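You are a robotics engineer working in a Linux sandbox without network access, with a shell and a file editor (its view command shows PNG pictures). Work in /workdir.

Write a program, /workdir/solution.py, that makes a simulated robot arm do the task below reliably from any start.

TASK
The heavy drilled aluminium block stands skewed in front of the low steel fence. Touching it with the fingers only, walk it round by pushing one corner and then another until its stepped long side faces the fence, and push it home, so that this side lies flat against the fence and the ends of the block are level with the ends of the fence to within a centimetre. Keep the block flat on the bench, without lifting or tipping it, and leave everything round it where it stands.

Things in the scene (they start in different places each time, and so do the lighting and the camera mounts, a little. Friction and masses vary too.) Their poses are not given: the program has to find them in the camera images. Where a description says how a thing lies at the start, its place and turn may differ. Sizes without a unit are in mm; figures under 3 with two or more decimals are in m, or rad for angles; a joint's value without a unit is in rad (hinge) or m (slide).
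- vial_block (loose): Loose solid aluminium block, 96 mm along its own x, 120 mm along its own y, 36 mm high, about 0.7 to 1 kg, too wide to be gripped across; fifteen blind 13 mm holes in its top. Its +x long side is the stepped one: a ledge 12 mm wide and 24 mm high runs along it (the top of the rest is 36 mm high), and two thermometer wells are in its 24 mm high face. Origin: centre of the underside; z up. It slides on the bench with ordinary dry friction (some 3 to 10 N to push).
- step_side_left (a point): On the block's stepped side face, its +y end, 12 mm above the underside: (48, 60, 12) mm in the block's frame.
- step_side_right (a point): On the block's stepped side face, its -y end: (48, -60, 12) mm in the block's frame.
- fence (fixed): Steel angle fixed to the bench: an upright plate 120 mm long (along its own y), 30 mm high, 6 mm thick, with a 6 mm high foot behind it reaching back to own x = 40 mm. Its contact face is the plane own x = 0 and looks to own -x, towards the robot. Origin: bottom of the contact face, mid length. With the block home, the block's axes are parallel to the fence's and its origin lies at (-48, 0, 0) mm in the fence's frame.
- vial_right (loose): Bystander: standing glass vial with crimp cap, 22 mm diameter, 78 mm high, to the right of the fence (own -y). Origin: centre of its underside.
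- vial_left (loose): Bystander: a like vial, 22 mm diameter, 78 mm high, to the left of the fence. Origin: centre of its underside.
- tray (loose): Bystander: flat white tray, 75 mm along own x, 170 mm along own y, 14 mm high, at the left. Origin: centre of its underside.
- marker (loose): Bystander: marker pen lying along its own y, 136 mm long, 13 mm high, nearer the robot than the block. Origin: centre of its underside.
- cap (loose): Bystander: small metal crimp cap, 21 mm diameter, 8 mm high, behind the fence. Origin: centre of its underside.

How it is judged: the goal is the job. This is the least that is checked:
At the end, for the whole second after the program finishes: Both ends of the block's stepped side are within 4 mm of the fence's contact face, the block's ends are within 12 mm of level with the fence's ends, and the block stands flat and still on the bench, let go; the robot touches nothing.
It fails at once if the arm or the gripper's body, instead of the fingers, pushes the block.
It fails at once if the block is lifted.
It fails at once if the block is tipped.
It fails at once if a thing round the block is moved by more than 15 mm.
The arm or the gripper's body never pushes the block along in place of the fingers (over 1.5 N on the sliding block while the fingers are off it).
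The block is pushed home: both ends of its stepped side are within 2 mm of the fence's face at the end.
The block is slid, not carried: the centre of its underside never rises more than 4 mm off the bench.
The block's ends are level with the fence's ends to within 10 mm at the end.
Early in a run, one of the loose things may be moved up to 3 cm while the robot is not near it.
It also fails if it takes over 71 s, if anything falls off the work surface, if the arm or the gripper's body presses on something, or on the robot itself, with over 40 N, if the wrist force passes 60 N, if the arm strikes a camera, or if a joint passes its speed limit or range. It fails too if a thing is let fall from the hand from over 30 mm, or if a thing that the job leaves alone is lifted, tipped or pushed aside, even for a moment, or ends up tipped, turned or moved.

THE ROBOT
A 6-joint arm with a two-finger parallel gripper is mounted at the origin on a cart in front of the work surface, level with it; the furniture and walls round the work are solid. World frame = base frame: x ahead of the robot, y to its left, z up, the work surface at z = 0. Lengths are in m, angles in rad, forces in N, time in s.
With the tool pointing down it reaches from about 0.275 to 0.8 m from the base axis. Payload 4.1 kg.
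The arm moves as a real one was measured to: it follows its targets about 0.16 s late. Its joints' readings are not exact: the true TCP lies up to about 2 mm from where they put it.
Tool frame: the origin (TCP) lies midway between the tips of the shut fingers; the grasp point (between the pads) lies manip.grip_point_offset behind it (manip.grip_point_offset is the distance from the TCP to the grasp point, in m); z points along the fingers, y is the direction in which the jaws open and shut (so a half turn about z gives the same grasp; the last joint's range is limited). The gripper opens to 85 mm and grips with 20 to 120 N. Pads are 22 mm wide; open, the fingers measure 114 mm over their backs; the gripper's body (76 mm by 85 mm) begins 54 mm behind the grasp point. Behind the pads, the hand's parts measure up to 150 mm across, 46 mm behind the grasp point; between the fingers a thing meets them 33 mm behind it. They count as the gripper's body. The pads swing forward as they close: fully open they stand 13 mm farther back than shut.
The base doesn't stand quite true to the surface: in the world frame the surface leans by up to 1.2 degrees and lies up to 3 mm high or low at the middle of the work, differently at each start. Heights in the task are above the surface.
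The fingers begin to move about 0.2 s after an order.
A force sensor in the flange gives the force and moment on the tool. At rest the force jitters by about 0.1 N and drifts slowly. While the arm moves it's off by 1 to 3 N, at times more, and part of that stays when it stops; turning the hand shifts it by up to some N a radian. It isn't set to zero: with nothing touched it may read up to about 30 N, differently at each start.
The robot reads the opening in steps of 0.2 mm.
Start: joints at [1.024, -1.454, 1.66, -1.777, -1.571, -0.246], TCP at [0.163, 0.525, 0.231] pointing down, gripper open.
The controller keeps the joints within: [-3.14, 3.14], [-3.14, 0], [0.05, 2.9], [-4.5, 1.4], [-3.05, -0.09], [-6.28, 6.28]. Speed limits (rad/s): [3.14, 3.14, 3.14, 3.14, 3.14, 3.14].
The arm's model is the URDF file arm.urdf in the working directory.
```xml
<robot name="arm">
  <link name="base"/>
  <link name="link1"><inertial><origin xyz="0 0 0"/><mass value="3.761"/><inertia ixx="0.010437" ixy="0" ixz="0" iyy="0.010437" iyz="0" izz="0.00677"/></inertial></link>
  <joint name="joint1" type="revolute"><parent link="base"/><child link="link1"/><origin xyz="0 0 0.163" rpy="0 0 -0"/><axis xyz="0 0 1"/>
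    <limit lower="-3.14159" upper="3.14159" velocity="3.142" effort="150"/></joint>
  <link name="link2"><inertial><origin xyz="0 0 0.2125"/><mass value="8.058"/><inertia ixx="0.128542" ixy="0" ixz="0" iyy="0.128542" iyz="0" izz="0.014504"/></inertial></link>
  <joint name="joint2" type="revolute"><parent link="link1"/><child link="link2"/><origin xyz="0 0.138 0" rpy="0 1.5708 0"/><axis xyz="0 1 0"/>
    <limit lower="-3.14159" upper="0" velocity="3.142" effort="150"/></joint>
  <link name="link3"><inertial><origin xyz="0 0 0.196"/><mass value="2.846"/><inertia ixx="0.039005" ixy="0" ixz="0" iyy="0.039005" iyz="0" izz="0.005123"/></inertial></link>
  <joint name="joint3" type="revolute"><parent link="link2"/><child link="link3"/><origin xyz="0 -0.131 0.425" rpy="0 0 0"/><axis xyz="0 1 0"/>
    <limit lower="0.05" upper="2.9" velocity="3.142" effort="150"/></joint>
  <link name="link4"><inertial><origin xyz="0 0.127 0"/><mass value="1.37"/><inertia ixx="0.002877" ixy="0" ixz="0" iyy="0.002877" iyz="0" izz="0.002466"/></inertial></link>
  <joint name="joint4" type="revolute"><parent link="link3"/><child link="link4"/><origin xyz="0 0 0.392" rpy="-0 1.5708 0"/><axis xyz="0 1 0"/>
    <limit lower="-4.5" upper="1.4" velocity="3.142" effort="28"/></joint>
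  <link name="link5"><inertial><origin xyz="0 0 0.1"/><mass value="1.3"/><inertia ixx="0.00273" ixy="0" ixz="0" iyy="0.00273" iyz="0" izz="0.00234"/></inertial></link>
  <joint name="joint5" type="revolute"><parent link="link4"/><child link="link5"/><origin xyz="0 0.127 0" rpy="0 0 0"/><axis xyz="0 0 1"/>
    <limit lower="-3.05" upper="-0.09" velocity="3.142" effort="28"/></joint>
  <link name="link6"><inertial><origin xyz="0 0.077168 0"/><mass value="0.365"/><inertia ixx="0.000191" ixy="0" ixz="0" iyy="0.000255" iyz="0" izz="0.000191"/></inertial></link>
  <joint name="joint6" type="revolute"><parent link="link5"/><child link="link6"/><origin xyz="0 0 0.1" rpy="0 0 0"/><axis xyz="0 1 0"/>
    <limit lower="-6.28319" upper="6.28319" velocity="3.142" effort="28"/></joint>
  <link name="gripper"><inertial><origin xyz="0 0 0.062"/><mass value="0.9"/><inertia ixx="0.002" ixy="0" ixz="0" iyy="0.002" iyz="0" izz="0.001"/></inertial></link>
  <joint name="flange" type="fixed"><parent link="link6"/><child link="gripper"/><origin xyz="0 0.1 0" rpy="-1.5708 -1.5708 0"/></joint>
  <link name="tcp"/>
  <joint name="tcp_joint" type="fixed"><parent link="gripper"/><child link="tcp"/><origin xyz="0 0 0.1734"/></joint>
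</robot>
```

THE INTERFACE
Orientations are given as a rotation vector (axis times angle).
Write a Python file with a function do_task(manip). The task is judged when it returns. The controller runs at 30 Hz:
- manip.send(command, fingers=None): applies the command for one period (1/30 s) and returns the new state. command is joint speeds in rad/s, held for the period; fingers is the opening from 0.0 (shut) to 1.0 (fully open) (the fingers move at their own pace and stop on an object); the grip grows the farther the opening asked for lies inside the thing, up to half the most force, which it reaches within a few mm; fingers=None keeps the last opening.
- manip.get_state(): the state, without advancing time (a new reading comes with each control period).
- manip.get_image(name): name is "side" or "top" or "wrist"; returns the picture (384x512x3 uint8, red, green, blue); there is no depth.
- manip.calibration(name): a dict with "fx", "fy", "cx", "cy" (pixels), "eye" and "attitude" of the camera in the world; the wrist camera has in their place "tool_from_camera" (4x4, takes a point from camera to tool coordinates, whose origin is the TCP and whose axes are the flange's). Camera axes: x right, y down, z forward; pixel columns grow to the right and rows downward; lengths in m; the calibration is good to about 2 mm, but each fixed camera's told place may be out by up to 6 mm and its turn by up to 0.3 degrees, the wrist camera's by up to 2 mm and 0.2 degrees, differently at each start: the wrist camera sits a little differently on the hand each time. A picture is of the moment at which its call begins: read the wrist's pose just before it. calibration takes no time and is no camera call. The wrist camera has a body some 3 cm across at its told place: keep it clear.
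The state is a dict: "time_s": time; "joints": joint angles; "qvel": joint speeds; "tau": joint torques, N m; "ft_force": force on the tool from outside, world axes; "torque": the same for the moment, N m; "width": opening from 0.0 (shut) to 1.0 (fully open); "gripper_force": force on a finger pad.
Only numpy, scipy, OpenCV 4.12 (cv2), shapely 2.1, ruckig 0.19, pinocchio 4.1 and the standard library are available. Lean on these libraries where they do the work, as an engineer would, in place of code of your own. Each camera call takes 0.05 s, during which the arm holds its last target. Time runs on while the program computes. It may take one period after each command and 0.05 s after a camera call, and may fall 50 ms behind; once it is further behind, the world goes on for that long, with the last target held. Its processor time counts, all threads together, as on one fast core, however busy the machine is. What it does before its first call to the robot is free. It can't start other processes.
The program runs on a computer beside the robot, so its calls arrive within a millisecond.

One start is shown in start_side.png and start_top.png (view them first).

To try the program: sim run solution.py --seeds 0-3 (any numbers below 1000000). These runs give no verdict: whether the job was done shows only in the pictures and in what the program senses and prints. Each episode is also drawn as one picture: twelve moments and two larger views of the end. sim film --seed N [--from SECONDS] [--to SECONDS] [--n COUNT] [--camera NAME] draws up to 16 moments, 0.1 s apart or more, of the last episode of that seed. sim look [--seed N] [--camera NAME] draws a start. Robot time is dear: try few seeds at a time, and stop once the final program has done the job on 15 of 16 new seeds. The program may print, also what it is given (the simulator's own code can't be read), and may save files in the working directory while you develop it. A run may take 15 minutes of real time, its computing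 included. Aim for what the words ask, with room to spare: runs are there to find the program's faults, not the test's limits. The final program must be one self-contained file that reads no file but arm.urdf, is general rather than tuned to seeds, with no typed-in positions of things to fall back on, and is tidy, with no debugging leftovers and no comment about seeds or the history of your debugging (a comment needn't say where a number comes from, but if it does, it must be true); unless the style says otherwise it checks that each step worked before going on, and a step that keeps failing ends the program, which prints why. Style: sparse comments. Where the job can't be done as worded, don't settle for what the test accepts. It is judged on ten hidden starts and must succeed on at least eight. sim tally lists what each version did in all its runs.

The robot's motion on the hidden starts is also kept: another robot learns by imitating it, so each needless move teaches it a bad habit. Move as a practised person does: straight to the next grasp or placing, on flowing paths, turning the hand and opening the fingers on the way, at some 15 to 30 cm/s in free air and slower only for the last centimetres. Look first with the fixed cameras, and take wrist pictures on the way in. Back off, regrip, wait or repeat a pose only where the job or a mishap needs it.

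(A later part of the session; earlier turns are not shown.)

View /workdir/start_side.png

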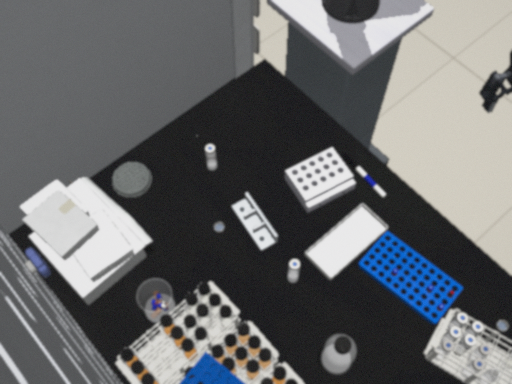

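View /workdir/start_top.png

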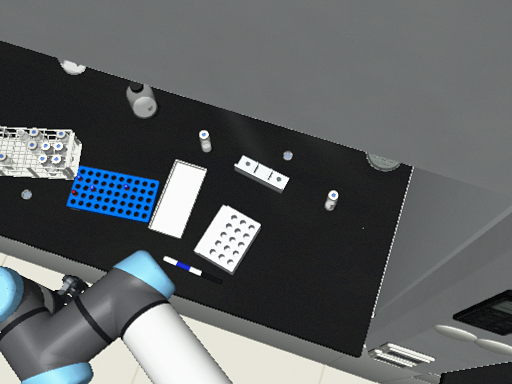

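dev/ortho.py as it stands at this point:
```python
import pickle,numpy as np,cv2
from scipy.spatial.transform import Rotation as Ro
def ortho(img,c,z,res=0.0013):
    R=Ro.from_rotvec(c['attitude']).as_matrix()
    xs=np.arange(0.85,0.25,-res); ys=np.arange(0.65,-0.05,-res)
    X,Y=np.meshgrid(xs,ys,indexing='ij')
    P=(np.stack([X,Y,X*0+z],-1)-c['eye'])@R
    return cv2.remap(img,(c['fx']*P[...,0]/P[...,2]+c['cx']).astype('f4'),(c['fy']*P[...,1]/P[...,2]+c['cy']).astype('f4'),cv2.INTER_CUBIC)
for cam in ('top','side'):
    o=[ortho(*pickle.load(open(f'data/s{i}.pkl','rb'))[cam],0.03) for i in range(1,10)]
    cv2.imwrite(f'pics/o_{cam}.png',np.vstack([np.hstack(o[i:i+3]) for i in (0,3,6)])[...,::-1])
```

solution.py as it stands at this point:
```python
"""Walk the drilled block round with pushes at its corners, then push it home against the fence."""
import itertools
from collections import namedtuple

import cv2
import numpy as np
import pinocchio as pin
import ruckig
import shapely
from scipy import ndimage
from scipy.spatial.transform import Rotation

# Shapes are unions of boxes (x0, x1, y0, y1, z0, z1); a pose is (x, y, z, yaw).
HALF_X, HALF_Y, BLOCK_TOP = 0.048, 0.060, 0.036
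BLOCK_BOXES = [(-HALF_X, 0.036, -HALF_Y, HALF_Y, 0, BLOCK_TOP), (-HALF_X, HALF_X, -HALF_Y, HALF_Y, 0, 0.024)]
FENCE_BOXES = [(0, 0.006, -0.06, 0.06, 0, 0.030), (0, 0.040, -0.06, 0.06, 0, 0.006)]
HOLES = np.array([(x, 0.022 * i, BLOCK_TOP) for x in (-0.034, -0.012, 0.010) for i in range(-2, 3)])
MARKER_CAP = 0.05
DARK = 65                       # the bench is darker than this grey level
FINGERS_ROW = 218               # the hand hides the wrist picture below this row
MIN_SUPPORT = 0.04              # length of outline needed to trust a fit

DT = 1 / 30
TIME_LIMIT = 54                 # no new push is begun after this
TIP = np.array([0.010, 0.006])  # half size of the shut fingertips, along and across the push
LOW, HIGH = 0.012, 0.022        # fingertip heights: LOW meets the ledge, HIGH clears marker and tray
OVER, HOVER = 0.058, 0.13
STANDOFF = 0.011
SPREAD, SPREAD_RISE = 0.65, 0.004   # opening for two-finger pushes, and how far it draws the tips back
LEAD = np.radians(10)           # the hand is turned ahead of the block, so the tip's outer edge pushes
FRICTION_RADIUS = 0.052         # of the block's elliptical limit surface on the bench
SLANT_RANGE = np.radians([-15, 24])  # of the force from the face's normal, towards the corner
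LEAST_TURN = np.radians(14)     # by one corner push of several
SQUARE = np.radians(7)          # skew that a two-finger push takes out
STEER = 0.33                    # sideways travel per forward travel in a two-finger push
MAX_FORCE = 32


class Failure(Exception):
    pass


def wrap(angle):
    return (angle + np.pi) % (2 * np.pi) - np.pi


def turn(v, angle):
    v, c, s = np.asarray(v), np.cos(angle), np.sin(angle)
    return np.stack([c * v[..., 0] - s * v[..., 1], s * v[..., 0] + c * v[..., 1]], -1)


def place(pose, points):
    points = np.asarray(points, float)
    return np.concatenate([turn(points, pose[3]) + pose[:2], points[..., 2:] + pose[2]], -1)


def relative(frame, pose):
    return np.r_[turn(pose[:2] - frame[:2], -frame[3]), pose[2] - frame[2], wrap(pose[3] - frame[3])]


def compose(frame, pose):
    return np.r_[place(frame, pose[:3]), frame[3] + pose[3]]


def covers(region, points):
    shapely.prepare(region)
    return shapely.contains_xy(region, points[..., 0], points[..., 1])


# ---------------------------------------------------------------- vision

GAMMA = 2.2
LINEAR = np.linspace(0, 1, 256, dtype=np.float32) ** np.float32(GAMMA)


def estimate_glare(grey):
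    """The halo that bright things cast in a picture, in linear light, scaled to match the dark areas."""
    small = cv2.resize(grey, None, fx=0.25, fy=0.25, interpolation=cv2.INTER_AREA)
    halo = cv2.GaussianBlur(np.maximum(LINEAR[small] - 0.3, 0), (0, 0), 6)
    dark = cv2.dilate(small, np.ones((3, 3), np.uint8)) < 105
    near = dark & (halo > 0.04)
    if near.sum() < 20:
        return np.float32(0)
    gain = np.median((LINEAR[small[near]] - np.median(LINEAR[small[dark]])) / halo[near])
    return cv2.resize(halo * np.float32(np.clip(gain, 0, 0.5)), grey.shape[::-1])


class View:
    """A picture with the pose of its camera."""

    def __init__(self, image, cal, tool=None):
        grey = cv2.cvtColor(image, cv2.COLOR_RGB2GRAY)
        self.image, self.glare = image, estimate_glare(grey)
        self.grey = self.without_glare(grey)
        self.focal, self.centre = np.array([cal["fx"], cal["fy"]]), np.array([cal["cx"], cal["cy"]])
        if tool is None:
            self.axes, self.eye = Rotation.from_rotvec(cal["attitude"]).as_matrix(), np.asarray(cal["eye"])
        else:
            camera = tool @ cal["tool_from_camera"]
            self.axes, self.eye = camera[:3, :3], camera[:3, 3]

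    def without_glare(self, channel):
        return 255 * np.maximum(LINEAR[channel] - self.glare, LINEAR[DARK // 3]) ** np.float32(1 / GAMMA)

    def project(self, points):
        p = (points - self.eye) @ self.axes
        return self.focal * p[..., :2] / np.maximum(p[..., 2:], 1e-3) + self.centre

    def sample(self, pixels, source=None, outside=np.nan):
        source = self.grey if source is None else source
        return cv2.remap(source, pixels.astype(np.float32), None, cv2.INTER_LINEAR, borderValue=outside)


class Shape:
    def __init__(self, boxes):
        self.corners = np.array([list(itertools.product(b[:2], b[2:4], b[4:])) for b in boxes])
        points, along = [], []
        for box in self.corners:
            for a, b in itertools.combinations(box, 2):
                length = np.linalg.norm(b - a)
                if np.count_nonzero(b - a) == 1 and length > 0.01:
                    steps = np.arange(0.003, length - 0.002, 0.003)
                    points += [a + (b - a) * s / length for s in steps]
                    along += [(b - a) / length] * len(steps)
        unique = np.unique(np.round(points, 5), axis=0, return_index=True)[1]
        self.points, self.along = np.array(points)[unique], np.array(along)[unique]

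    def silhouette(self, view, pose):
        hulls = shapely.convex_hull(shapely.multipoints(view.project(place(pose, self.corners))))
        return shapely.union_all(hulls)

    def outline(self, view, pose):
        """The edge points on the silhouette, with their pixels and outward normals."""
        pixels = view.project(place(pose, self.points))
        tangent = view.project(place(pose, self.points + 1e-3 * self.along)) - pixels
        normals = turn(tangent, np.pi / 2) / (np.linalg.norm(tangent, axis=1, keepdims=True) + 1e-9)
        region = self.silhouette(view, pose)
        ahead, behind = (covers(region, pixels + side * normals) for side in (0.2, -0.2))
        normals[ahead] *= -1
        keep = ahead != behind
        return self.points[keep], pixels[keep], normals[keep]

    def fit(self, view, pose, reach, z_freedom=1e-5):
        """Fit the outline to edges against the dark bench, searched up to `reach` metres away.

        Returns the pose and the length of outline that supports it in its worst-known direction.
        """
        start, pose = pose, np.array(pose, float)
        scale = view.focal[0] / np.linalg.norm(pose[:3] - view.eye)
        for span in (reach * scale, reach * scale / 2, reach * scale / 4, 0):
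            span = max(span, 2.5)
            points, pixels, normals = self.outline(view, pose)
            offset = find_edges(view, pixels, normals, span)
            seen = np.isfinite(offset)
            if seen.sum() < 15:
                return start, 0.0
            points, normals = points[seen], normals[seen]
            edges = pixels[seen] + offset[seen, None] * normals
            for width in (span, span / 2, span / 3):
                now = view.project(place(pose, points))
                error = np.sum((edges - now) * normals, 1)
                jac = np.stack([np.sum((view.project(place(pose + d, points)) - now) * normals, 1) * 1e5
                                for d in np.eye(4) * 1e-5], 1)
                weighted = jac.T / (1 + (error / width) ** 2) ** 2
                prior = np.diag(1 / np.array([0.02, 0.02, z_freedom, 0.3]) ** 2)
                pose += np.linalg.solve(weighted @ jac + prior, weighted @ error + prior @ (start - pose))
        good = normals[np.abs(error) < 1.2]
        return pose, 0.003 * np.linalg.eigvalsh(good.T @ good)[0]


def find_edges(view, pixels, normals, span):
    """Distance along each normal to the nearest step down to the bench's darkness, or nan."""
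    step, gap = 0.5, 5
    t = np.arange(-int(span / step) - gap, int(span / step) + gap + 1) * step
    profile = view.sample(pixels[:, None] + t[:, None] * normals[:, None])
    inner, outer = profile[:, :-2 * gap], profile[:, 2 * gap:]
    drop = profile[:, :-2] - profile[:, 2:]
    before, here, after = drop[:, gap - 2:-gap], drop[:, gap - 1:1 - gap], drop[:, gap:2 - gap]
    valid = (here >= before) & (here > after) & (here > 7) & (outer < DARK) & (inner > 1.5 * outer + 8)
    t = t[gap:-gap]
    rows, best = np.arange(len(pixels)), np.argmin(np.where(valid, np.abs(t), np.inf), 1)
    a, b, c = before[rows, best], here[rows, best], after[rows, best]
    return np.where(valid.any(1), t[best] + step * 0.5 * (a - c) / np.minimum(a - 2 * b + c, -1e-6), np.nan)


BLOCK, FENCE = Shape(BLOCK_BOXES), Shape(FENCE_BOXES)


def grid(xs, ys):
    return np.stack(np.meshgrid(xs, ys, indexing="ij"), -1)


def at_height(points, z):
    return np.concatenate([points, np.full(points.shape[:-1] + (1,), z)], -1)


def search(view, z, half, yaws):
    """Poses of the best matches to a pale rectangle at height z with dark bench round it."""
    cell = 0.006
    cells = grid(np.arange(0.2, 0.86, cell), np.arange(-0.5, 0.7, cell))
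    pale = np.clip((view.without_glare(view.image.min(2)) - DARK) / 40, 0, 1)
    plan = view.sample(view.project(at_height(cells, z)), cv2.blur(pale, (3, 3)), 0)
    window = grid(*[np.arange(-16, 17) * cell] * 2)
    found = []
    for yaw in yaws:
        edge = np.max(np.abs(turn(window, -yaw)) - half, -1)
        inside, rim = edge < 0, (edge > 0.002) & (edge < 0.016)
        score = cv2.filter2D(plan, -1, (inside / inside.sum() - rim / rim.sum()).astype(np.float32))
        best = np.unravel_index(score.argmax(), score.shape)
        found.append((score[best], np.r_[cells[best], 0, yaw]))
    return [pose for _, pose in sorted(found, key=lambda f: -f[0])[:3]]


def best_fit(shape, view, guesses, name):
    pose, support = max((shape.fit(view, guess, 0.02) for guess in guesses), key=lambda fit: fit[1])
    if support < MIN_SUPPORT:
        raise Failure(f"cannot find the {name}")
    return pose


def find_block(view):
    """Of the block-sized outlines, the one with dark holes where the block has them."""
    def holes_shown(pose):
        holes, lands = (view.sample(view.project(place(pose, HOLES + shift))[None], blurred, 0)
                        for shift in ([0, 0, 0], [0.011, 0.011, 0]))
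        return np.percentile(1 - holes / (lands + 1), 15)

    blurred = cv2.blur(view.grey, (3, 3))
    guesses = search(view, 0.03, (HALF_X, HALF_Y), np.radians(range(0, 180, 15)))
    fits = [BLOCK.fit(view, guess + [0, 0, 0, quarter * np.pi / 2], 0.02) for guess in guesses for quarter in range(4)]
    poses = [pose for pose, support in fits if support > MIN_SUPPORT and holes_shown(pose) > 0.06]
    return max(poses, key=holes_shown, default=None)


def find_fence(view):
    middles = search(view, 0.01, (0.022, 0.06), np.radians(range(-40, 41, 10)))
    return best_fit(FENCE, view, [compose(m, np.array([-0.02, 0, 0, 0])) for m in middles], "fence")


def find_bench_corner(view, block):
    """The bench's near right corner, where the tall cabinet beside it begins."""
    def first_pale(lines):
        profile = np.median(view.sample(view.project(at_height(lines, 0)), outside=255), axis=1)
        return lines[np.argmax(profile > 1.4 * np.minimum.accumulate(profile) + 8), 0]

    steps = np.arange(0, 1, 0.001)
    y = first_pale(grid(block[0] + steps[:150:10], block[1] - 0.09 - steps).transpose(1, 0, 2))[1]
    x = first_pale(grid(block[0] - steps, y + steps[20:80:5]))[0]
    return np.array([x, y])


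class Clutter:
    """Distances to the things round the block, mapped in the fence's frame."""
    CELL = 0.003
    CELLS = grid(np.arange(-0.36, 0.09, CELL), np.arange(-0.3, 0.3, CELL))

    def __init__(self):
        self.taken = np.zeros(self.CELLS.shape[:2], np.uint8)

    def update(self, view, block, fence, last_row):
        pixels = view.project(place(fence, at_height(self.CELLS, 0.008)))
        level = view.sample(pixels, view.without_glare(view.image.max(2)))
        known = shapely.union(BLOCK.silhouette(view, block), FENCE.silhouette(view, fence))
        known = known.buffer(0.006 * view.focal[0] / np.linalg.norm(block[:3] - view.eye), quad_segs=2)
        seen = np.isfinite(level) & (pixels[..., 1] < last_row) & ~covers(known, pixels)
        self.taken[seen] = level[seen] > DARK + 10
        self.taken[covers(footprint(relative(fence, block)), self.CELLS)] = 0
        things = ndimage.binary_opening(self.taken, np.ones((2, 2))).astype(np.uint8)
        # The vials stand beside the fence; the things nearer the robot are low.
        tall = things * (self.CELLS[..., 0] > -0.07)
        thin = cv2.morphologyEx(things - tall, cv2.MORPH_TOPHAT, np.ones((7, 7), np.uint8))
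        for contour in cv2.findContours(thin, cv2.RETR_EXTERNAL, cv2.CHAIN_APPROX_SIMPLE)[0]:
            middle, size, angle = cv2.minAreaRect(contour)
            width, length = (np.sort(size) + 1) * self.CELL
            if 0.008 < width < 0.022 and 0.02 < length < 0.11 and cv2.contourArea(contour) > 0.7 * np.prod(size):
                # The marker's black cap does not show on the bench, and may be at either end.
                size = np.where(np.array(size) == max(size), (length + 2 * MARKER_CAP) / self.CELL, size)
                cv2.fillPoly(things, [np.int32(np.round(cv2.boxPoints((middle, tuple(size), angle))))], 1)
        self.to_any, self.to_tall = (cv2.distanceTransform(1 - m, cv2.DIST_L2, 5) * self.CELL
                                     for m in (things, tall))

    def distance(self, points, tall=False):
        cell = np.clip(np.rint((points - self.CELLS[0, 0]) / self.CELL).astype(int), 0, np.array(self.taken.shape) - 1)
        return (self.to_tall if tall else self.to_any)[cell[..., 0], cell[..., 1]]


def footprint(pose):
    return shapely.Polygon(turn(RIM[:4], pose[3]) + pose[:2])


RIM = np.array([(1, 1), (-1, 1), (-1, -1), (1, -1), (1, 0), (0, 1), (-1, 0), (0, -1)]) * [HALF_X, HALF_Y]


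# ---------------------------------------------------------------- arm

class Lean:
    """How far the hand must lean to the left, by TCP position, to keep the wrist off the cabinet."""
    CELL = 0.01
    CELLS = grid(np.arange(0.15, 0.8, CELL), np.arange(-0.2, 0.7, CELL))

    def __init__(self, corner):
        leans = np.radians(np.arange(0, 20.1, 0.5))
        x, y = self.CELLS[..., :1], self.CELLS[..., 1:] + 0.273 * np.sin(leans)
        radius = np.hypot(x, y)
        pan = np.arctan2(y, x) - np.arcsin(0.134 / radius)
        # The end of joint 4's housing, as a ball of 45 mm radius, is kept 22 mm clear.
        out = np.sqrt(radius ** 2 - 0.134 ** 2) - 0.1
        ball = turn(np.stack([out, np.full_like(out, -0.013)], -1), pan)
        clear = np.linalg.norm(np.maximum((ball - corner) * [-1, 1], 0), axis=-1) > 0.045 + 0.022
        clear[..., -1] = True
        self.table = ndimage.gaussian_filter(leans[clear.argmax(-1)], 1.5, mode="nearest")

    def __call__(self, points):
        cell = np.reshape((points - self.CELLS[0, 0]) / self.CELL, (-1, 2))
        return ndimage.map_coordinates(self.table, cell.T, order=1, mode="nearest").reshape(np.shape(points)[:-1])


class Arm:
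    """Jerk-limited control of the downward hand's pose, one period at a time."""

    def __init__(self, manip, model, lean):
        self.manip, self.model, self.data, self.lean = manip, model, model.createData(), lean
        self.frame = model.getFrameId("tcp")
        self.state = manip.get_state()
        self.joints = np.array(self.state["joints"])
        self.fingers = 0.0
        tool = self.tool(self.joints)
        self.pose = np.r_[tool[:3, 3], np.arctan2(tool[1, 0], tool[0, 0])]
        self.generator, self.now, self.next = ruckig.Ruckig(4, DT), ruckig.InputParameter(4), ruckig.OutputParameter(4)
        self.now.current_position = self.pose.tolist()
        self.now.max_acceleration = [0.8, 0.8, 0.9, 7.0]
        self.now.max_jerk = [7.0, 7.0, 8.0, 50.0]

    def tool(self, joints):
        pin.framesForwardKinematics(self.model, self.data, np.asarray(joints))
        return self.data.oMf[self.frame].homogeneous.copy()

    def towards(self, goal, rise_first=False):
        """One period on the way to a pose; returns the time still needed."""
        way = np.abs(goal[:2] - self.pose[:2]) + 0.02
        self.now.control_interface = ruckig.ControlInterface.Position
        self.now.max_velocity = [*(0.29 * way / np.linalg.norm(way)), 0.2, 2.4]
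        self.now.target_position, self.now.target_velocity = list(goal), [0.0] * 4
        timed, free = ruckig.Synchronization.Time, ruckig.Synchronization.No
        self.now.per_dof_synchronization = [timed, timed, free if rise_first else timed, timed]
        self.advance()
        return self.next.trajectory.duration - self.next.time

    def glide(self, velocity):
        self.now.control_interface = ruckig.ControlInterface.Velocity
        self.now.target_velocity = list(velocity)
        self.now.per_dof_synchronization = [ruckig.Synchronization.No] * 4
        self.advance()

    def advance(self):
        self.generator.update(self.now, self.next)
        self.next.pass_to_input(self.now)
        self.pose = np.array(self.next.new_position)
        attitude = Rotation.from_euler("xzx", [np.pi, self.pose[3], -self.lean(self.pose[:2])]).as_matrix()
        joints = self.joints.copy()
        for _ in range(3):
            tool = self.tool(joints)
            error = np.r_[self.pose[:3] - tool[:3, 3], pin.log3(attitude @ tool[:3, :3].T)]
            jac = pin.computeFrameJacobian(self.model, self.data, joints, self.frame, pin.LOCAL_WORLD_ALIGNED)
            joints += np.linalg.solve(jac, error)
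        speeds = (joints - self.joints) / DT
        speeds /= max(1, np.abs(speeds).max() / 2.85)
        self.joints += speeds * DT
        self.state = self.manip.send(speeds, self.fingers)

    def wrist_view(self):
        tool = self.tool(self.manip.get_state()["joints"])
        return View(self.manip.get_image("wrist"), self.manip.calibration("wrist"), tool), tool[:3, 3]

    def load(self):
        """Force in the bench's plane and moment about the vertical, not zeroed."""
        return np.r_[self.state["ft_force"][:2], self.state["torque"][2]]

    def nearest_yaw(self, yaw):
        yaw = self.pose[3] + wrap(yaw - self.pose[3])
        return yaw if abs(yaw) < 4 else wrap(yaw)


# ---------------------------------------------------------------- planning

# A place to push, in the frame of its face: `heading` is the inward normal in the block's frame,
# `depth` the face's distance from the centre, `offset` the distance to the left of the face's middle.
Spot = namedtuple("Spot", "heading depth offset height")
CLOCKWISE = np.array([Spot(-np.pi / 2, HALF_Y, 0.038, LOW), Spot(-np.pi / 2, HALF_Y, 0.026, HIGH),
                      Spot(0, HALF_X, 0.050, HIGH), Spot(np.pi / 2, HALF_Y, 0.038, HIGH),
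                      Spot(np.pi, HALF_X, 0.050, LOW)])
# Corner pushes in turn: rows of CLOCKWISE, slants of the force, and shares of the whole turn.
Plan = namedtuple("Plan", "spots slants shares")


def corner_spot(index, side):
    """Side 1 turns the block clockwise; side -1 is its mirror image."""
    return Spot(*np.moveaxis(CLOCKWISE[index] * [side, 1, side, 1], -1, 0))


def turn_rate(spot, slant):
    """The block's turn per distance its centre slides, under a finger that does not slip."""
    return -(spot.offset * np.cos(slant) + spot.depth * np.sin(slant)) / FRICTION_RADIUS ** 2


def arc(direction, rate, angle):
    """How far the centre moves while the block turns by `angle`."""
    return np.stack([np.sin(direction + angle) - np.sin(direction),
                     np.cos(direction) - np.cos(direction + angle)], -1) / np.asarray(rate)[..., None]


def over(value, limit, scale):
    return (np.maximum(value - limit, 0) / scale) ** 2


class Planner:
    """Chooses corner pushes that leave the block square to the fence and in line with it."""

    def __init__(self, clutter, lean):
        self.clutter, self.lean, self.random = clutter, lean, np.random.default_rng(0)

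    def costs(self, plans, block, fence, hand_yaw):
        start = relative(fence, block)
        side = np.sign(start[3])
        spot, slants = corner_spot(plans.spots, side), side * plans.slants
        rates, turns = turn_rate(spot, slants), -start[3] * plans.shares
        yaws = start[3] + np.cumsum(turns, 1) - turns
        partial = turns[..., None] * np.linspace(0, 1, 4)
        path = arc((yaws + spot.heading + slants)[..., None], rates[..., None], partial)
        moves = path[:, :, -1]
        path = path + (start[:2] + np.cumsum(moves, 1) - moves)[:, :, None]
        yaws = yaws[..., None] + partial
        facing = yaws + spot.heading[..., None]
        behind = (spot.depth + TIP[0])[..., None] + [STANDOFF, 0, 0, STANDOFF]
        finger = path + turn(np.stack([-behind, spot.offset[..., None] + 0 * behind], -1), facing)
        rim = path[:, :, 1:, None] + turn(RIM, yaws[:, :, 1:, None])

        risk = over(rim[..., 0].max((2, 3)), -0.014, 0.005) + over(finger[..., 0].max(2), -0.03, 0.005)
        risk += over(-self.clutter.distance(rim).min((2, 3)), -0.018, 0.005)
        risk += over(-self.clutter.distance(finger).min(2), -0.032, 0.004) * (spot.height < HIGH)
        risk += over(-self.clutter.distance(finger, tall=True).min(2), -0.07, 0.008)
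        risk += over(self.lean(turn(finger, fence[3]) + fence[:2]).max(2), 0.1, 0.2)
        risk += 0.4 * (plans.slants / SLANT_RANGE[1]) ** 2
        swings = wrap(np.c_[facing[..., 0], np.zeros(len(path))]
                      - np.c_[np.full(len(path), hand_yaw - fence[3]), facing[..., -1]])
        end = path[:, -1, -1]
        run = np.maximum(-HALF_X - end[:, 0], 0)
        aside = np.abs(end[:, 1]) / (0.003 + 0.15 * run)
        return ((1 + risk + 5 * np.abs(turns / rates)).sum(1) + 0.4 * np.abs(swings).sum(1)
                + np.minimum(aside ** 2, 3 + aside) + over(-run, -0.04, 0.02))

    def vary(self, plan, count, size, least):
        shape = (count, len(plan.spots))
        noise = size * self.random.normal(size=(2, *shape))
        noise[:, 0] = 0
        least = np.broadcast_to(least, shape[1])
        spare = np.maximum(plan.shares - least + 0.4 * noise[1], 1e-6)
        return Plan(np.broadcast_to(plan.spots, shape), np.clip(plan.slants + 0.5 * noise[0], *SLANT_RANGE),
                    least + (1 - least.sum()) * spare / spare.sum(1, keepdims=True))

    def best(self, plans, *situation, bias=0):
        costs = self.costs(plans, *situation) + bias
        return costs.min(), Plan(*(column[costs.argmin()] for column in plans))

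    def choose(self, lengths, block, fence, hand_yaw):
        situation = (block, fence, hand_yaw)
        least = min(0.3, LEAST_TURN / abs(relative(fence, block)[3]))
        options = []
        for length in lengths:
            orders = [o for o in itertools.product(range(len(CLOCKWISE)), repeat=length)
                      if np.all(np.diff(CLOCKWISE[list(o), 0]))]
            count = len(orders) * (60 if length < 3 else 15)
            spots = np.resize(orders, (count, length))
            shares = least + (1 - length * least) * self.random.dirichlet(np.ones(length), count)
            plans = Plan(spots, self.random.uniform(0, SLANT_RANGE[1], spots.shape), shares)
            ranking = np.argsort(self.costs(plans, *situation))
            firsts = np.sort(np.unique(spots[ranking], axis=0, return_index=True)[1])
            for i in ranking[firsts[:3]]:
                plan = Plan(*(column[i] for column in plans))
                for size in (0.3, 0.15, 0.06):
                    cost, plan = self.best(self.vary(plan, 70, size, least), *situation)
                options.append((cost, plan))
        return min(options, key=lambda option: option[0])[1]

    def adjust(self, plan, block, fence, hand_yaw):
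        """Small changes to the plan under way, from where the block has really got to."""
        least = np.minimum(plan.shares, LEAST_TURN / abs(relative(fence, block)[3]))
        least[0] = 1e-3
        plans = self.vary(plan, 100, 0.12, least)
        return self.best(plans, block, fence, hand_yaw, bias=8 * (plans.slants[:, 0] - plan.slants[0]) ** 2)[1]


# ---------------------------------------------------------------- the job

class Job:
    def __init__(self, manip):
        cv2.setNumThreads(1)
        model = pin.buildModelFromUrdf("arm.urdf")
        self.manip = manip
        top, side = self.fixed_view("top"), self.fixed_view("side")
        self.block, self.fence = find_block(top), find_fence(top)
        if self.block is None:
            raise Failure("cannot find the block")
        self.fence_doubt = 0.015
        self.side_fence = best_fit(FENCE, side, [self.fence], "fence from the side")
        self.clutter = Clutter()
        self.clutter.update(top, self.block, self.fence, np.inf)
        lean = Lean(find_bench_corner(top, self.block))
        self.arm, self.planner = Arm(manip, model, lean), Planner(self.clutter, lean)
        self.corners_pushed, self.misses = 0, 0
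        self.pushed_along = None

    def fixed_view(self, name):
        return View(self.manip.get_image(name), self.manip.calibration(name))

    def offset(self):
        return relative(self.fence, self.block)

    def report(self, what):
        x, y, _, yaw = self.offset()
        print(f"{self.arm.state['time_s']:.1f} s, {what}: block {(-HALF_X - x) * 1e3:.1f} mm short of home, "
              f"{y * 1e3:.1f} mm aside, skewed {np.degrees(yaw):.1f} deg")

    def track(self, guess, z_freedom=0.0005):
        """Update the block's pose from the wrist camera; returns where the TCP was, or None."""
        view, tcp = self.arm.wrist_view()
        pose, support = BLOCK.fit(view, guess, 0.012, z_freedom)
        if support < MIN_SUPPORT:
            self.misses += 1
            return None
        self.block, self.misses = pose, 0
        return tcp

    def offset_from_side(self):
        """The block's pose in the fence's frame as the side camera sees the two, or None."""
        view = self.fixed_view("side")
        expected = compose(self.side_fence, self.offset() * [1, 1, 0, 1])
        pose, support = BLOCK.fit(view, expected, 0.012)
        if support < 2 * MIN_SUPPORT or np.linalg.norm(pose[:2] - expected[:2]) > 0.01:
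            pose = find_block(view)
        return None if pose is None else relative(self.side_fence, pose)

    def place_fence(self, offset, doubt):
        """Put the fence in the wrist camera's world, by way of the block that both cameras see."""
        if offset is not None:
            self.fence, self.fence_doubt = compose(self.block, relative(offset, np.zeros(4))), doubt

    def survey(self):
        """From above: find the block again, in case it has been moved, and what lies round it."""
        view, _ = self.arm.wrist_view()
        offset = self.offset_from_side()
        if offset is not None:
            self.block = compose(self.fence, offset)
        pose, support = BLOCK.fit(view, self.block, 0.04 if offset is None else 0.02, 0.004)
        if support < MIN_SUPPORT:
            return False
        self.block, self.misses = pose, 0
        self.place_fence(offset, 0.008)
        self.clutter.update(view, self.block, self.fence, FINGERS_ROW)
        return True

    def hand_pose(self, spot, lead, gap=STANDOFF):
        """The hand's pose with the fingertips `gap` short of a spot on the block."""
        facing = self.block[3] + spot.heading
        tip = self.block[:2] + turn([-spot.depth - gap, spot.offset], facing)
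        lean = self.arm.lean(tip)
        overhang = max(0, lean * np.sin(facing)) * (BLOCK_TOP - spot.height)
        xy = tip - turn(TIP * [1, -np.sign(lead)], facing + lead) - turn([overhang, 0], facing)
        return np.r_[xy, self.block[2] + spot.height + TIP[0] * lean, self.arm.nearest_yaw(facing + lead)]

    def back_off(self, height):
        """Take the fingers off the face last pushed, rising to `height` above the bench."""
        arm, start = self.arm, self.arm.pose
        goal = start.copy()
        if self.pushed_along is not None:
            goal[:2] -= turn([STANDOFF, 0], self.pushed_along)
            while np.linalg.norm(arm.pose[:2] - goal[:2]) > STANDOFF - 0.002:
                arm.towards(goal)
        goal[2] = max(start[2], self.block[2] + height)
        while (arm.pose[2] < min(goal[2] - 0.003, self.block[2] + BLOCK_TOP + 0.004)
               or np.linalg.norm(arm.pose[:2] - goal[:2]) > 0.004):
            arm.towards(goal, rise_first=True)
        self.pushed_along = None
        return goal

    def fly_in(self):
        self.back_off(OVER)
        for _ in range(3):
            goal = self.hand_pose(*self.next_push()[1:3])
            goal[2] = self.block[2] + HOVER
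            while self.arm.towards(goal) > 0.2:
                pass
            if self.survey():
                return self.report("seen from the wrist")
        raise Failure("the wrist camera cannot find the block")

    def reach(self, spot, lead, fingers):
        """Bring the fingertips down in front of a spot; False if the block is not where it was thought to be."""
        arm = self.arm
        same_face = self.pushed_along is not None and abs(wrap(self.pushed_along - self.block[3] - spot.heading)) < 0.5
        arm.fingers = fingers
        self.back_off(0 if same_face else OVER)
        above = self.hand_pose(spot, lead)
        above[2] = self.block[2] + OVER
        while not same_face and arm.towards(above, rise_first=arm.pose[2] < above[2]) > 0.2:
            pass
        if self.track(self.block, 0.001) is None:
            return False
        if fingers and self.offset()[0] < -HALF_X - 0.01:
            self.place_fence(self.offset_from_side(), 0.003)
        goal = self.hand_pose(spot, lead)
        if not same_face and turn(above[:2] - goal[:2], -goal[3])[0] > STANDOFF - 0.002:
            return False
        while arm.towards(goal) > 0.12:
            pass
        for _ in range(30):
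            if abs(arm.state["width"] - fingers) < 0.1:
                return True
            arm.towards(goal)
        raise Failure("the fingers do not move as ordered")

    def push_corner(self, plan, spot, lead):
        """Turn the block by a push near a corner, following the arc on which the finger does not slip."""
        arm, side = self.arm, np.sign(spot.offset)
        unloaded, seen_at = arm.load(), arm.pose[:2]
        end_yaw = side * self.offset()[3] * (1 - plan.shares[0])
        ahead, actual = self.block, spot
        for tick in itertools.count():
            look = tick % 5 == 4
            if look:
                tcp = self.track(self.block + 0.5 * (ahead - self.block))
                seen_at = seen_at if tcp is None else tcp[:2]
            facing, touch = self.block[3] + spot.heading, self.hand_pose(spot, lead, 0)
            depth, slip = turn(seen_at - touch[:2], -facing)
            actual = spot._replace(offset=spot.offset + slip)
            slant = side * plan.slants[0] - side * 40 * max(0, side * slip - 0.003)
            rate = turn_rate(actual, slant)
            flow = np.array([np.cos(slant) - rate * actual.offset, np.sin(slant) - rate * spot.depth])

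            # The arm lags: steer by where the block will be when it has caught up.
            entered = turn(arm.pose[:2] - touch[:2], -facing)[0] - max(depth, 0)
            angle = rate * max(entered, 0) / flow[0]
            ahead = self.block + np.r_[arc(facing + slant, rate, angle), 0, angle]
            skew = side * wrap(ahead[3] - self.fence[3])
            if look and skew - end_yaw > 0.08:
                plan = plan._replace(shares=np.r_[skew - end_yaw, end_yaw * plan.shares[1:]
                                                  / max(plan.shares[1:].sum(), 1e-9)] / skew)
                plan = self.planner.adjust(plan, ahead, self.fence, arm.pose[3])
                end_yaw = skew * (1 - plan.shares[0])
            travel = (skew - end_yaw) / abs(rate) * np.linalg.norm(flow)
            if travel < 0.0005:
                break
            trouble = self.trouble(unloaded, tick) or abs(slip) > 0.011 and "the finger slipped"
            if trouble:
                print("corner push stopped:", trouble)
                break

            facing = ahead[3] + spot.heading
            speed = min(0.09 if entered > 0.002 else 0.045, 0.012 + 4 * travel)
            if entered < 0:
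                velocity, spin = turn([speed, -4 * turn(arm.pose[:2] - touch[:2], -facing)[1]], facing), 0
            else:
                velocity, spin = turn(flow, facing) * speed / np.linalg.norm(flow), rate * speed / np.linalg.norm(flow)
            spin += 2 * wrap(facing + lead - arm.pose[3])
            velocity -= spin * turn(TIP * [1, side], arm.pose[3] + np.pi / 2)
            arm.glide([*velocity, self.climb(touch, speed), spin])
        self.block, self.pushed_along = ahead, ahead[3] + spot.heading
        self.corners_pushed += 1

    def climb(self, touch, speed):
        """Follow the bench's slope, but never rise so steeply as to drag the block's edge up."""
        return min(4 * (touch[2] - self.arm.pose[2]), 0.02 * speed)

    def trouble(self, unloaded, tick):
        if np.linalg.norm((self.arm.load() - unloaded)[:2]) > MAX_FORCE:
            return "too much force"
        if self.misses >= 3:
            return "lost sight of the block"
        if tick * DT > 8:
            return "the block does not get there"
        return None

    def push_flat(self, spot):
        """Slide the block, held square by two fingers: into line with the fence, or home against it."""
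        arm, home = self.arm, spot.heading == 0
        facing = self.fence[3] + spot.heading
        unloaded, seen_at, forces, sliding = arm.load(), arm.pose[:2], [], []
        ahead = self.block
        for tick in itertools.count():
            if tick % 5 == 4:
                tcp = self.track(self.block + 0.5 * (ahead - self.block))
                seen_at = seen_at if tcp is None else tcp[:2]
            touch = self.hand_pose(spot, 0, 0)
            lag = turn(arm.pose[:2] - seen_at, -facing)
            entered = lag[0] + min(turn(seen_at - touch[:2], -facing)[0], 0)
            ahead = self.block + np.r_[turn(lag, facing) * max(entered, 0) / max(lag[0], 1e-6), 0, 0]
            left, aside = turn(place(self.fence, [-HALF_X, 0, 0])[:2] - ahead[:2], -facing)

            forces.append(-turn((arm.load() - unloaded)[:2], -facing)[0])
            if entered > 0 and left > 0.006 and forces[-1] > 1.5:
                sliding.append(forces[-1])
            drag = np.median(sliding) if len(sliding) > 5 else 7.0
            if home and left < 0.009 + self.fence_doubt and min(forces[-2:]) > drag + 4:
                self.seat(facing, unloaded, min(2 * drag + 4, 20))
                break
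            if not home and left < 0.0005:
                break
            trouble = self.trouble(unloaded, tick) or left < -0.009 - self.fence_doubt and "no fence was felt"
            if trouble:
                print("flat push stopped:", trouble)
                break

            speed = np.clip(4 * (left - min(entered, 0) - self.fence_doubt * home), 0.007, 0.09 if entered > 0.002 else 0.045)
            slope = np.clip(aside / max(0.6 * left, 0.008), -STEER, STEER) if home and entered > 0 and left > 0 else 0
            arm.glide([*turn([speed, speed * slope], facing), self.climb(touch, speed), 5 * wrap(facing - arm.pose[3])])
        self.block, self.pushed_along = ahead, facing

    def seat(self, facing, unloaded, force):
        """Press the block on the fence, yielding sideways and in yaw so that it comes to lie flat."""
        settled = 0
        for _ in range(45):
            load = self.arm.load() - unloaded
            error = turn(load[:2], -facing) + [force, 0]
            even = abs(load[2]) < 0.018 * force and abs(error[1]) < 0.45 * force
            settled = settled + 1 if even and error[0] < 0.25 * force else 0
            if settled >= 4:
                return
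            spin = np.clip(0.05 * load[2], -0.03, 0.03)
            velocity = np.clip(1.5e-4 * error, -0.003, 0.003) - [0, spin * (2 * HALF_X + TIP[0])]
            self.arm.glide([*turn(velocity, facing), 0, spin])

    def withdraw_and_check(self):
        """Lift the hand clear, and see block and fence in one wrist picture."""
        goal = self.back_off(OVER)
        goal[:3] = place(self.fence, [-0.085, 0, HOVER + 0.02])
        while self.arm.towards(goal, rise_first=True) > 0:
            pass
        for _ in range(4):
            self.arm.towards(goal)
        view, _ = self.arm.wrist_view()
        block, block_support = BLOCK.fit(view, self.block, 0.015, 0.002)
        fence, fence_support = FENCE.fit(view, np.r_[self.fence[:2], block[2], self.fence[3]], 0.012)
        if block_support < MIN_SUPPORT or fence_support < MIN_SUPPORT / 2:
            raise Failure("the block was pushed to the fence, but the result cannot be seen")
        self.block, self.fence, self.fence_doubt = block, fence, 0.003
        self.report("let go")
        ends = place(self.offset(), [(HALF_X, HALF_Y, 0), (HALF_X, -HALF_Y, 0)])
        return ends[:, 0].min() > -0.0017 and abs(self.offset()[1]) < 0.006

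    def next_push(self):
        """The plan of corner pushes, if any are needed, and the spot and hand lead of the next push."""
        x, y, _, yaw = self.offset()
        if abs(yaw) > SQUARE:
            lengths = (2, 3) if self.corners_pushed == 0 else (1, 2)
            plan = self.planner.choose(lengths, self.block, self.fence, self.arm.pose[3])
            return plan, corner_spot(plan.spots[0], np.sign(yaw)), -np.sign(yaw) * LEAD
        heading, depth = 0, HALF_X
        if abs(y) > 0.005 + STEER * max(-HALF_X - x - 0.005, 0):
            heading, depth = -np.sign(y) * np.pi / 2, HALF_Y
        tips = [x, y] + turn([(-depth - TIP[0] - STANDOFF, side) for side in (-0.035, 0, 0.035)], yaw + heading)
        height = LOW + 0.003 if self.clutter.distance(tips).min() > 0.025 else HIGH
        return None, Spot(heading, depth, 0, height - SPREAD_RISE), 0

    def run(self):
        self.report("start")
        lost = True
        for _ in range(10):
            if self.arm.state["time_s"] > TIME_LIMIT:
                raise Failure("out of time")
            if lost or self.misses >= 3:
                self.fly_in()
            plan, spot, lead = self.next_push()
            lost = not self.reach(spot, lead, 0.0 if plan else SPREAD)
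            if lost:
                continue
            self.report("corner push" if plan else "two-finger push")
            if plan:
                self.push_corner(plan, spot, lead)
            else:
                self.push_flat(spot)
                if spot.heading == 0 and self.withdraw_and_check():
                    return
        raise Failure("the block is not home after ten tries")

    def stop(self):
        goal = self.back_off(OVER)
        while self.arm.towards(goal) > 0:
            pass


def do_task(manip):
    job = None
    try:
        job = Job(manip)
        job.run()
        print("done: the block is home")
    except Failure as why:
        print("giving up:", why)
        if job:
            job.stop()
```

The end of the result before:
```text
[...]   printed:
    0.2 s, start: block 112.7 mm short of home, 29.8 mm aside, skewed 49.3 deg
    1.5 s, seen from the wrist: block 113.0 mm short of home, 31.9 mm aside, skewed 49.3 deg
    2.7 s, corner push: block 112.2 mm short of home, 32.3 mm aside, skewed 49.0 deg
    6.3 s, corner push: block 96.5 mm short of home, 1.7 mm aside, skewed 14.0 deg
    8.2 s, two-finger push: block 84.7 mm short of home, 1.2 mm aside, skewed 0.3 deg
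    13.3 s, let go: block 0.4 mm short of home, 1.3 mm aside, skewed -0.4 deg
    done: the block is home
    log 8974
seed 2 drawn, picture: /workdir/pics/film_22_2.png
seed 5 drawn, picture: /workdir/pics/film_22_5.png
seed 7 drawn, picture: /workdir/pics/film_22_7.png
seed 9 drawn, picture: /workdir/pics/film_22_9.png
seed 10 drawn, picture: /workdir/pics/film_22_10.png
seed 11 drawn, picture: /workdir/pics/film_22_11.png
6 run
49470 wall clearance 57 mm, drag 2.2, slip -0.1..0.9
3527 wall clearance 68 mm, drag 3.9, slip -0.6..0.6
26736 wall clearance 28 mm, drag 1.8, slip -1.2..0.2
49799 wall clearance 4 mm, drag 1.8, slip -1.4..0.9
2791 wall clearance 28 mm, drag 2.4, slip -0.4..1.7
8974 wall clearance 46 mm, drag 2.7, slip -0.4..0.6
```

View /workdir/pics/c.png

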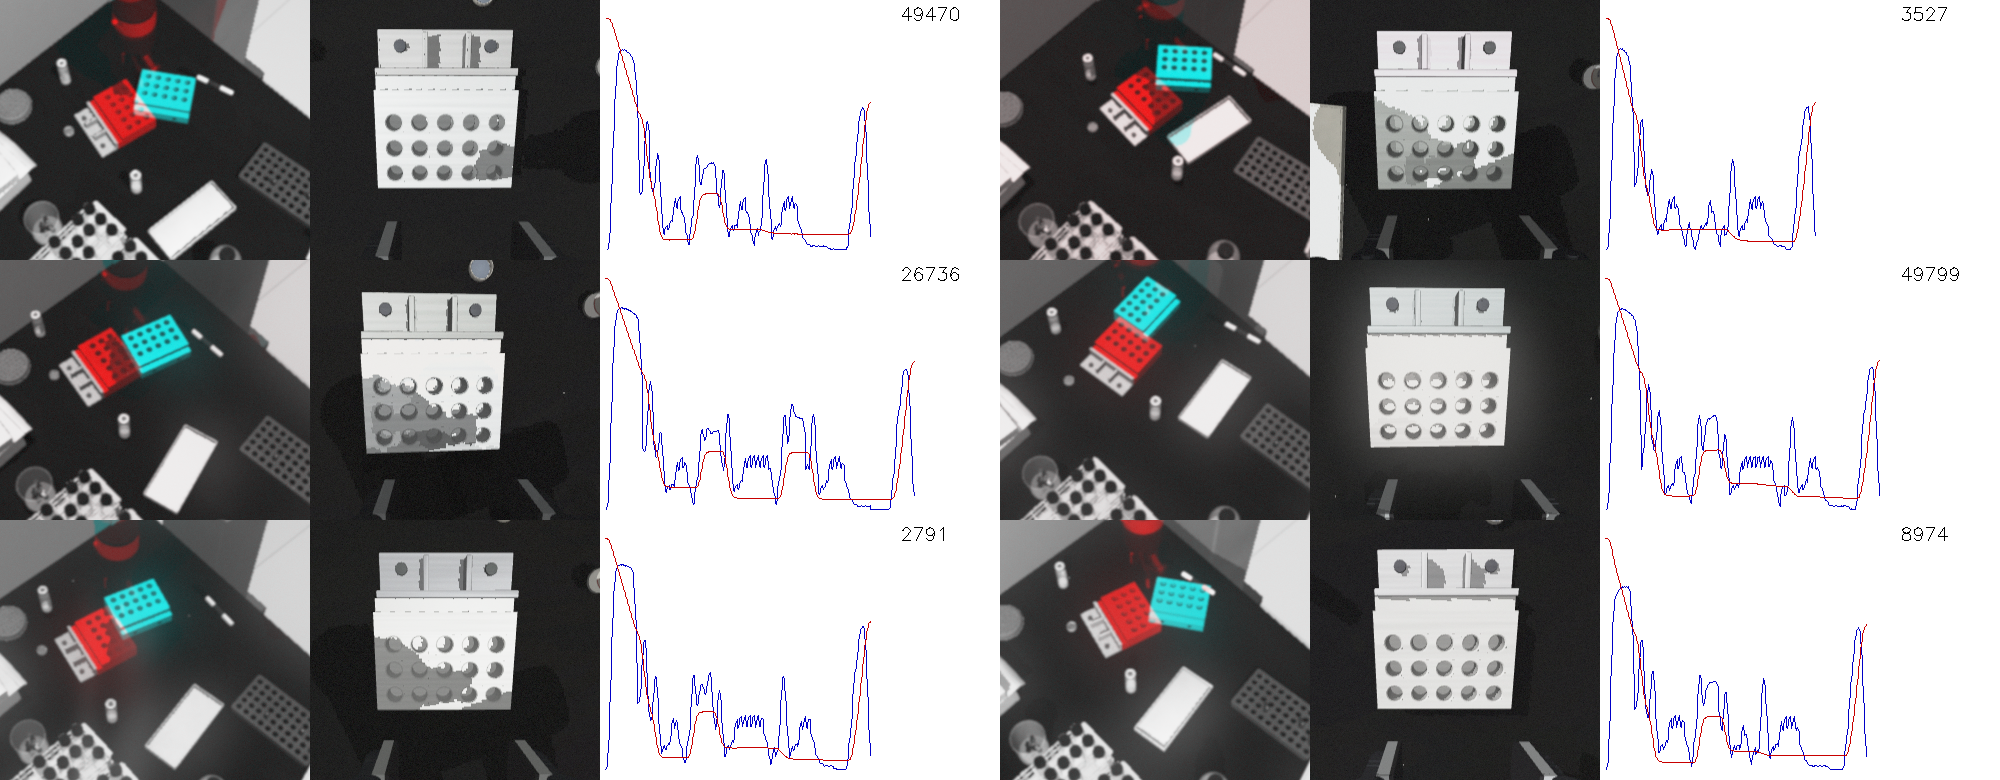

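```bash
cd /workdir; python3 - <<'E'
exec(open('dev/ed.py').read())
rep("np.arange(0, 20.1, 0.5)","np.arange(0, 30.1, 0.5)")
rep('''        risk += over(self.lean(turn(finger, fence[3]) + fence[:2]).max(2), 0.1, 0.2)
''','''        lean = self.lean(turn(finger, fence[3]) + fence[:2]).max(2)
        risk += over(lean, 0.1, 0.2) + over(lean, 0.35, 0.05)
''')
rep('''    def choose(self, lengths, block, fence, hand_yaw):
''','''    def choose(self, lengths, last_heading, block, fence, hand_yaw):
        """The best plan of one of the given lengths that changes corner with every push."""
''')
rep('''        least = min(0.3, LEAST_TURN / abs(relative(fence, block)[3]))
''','''        skew = relative(fence, block)[3]
        least = min(0.3, LEAST_TURN / abs(skew))
''')
rep("if np.all(np.diff(CLOCKWISE[list(o), 0]))]","if np.all(np.diff(np.r_[np.sign(skew) * last_heading, CLOCKWISE[list(o), 0]]))]")
rep("self.planner.choose(lengths, self.block","self.planner.choose(lengths, self.last_heading, self.block")
rep("        self.pushed_along = None\n\n    def fixed","        self.pushed_along, self.last_heading = None, np.nan\n\n    def fixed")
rep('''        self.corners_pushed += 1
''','''        self.corners_pushed += 1
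        self.last_heading = spot.heading if travel < 0.0005 else np.nan
''')
save()
E
cat > dev/t3.py <<'E'
import sys,pickle;sys.path.insert(0,'.')
from solution import *
np.set_printoptions(precision=0,suppress=True,linewidth=200)
K=np.array([1e3,1e3,1e3,57.3]);r=np.random.default_rng(1)
class M:
    def __init__(s,d):s.d=d
    def get_image(s,n):return s.d[n][0]
    def calibration(s,n):return s.d[n][1]
    def get_state(s):return s.d['state']
for i in range(10):
  j=Job(M(pickle.load(open(f'data/s{i}.pkl','rb'))));b0=j.block
  for d in ([0,0],[.03,0],[0,-.03],[0,.03]):
    j.block=b0+[*d,0,0];p,s,l=j.next_push();b=j.offset();y0=b[3];L=0;g=-1
    for k in range(len(p.spots)):
        sp=corner_spot(p.spots[k],1);rt=turn_rate(sp,p.slants[k])
        for a in np.linspace(0,-y0*p.shares[k],8):
            q=b+np.r_[arc(b[3]+sp.heading+p.slants[k],rt,a),0,a];g=max(g,(turn(RIM,q[3])+q[:2])[:,0].max())
            L=max(L,j.arm.lean(compose(j.fence,q+np.r_[turn([-sp.depth-.02,sp.offset],q[3]+sp.heading),0,0])[:2]))
        b=q
    print(i,j.offset()*K,p.spots,np.degrees(p.slants),p.shares*y0*57.3,'end',b[:2]*1e3,'lean %.0f gap %.0f cost %.1f'%(L*57.3,-g*1e3,j.planner.costs(Plan(*[a[None] for a in p]),j.block,j.fence,j.arm.pose[3])[0]))
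E
python3 dev/t3.py
```

```text
0 [-144.   29.    0.   78.] [2 0] [1. 4.] [25. 53.] end [-106.    0.] lean 1 gap 45 cost 3.7
0 [-115.   37.    0.   78.] [2 0] [ 7. -2.] [29. 50.] end [-83.   0.] lean 1 gap 20 cost 3.9
0 [-137.    0.    0.   78.] [2 0] [3. 2.] [47. 32.] end [-104.    0.] lean 5 gap 42 cost 3.7
0 [-152.   58.    0.   78.] [2 0] [ 4. -3.] [16. 62.] end [-110.    1.] lean 0 gap 47 cost 3.8
1 [-155.   -6.    0.   63.] [1 2] [22.  8.] [27. 36.] end [-103.   -2.] lean 13 gap 53 cost 4.4
1 [-126.  -13.    0.   63.] [0 2] [18. 16.] [22. 41.] end [-83.  -1.] lean 14 gap 31 cost 4.5
1 [-162.  -36.    0.   63.] [0 2] [24. 24.] [20. 43.] end [-125.  -17.] lean 21 gap 70 cost 7.8
1 [-149.   23.    0.   63.] [1 2] [10.  3.] [38. 25.] end [-88.   0.] lean 7 gap 39 cost 3.7
2 [-150.   15.    0.   46.] [0 2] [1. 1.] [21. 25.] end [-112.    0.] lean 0 gap 64 cost 3.8
2 [-121.   21.    0.   46.] [2 0] [0. 2.] [18. 28.] end [-98.   0.] lean 0 gap 37 cost 3.8
2 [-144.  -15.    0.   46.] [2 0] [13. 16.] [32. 14.] end [-121.   -9.] lean 0 gap 64 cost 4.4
2 [-157.   44.    0.   46.] [1 2] [2. 2.] [32. 14.] end [-116.    0.] lean 0 gap 66 cost 3.9
3 [-163.   -5.   -0.   51.] [2 0] [3. 4.] [37. 14.] end [-134.   -1.] lean 0 gap 76 cost 3.7
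3 [-133.   -6.   -0.   51.] [2 0] [4. 7.] [37. 14.] end [-104.   -1.] lean 0 gap 46 cost 3.7
3 [-164.  -35.   -0.   51.] [3 2] [3. 0.] [36. 15.] end [-174.   -1.] lean 11 gap 87 cost 3.6
3 [-162.   25.   -0.   51.] [0 2] [3. 1.] [31. 20.] end [-122.    0.] lean 0 gap 73 cost 3.7
4 [-147.   -8.    0.   51.] [2 0] [5. 8.] [37. 14.] end [-119.   -3.] lean 1 gap 61 cost 3.8
4 [-118.   -2.    0.   51.] [2 0] [2. 1.] [37. 14.] end [-89.   0.] lean 1 gap 30 cost 3.8
4 [-141.  -37.    0.   51.] [2 3] [9. 0.] [37. 14.] end [-121.   -0.] lean 18 gap 57 cost 4.9
4 [-154.   21.    0.   51.] [0 2] [3. 1.] [29. 22.] end [-113.    0.] lean 0 gap 64 cost 3.8
5 [-162.   -9.    0.   46.] [2 3] [-15.  19.] [32. 14.] end [-127.   12.] lean 5 gap 61 cost 4.8
5 [-133.   -6.    0.   46.] [3 2] [ 12. -15.] [14. 32.] end [-101.    3.] lean 6 gap 53 cost 3.6
5 [-159.  -39.    0.   46.] [2 3] [-14. -11.] [32. 14.] end [-118.   -3.] lean 11 gap 59 cost 4.3
5 [-166.   20.    0.   46.] [1 2] [ 8. 13.] [29. 17.] end [-129.   -5.] lean 0 gap 77 cost 4.4
6 [-140.   10.    0.   59.] [0 2] [3. 1.] [26. 33.] end [-89.  -0.] lean 1 gap 40 cost 3.7
6 [-110.   12.    0.   59.] [2 0] [7. 0.] [32. 27.] end [-85.   0.] lean 4 gap 23 cost 3.7
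6 [-138.  -20.    0.   59.] [0 2] [15. 16.] [14. 45.] end [-100.   -4.] lean 7 gap 48 cost 4.1
6 [-141.   40.    0.   59.] [0 2] [1. 2.] [44. 15.] end [-96.   0.] lean 0 gap 45 cost 3.7
7 [-158.   26.    0.   83.] [2 0] [-3.  7.] [24. 59.] end [-114.    1.] lean 9 gap 54 cost 3.8
7 [-128.   30.    0.   83.] [2 0] [4. 6.] [24. 59.] end [-88.   1.] lean 9 gap 27 cost 3.8
7 [-154.   -4.    0.   83.] [1 2] [16. 14.] [45. 38.] end [-80.   0.] lean 6 gap 29 cost 4.1
7 [-162.   56.    0.   83.] [2 0] [ 0. -6.] [24. 59.] end [-121.    1.] lean 3 gap 57 cost 3.9
8 [-143.   -7.    0.   61.] [0 2] [21.  9.] [25. 36.] end [-97.  -2.] lean 15 gap 47 cost 4.5
8 [-113.  -12.    0.   61.] [0 2] [18. 24.] [22. 39.] end [-75.  -0.] lean 15 gap 20 cost 5.3
8 [-147.  -37.    0.   61.] [0 2] [24. 24.] [19. 42.] end [-111.  -19.] lean 23 gap 56 cost 10.0
8 [-138.   22.    0.   61.] [0 2] [8. 1.] [40. 21.] end [-89.  -0.] lean 7 gap 41 cost 3.6
9 [-159.  -30.    0.   90.] [0 2] [24. 13.] [39. 51.] end [-98.  -3.] lean 18 gap 47 cost 5.2
9 [-129.  -34.    0.   90.] [0 2] [24. 24.] [35. 55.] end [-78.  -1.] lean 19 gap 24 cost 5.8
9 [-163.  -59.    0.   90.] [0 2] [24. 24.] [52. 38.] end [-103.  -43.] lean 21 gap 48 cost 13.2
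9 [-155.   -0.    0.   90.] [0 2] [19.  7.] [61. 29.] end [-84.  -1.] lean 6 gap 34 cost 3.8
```

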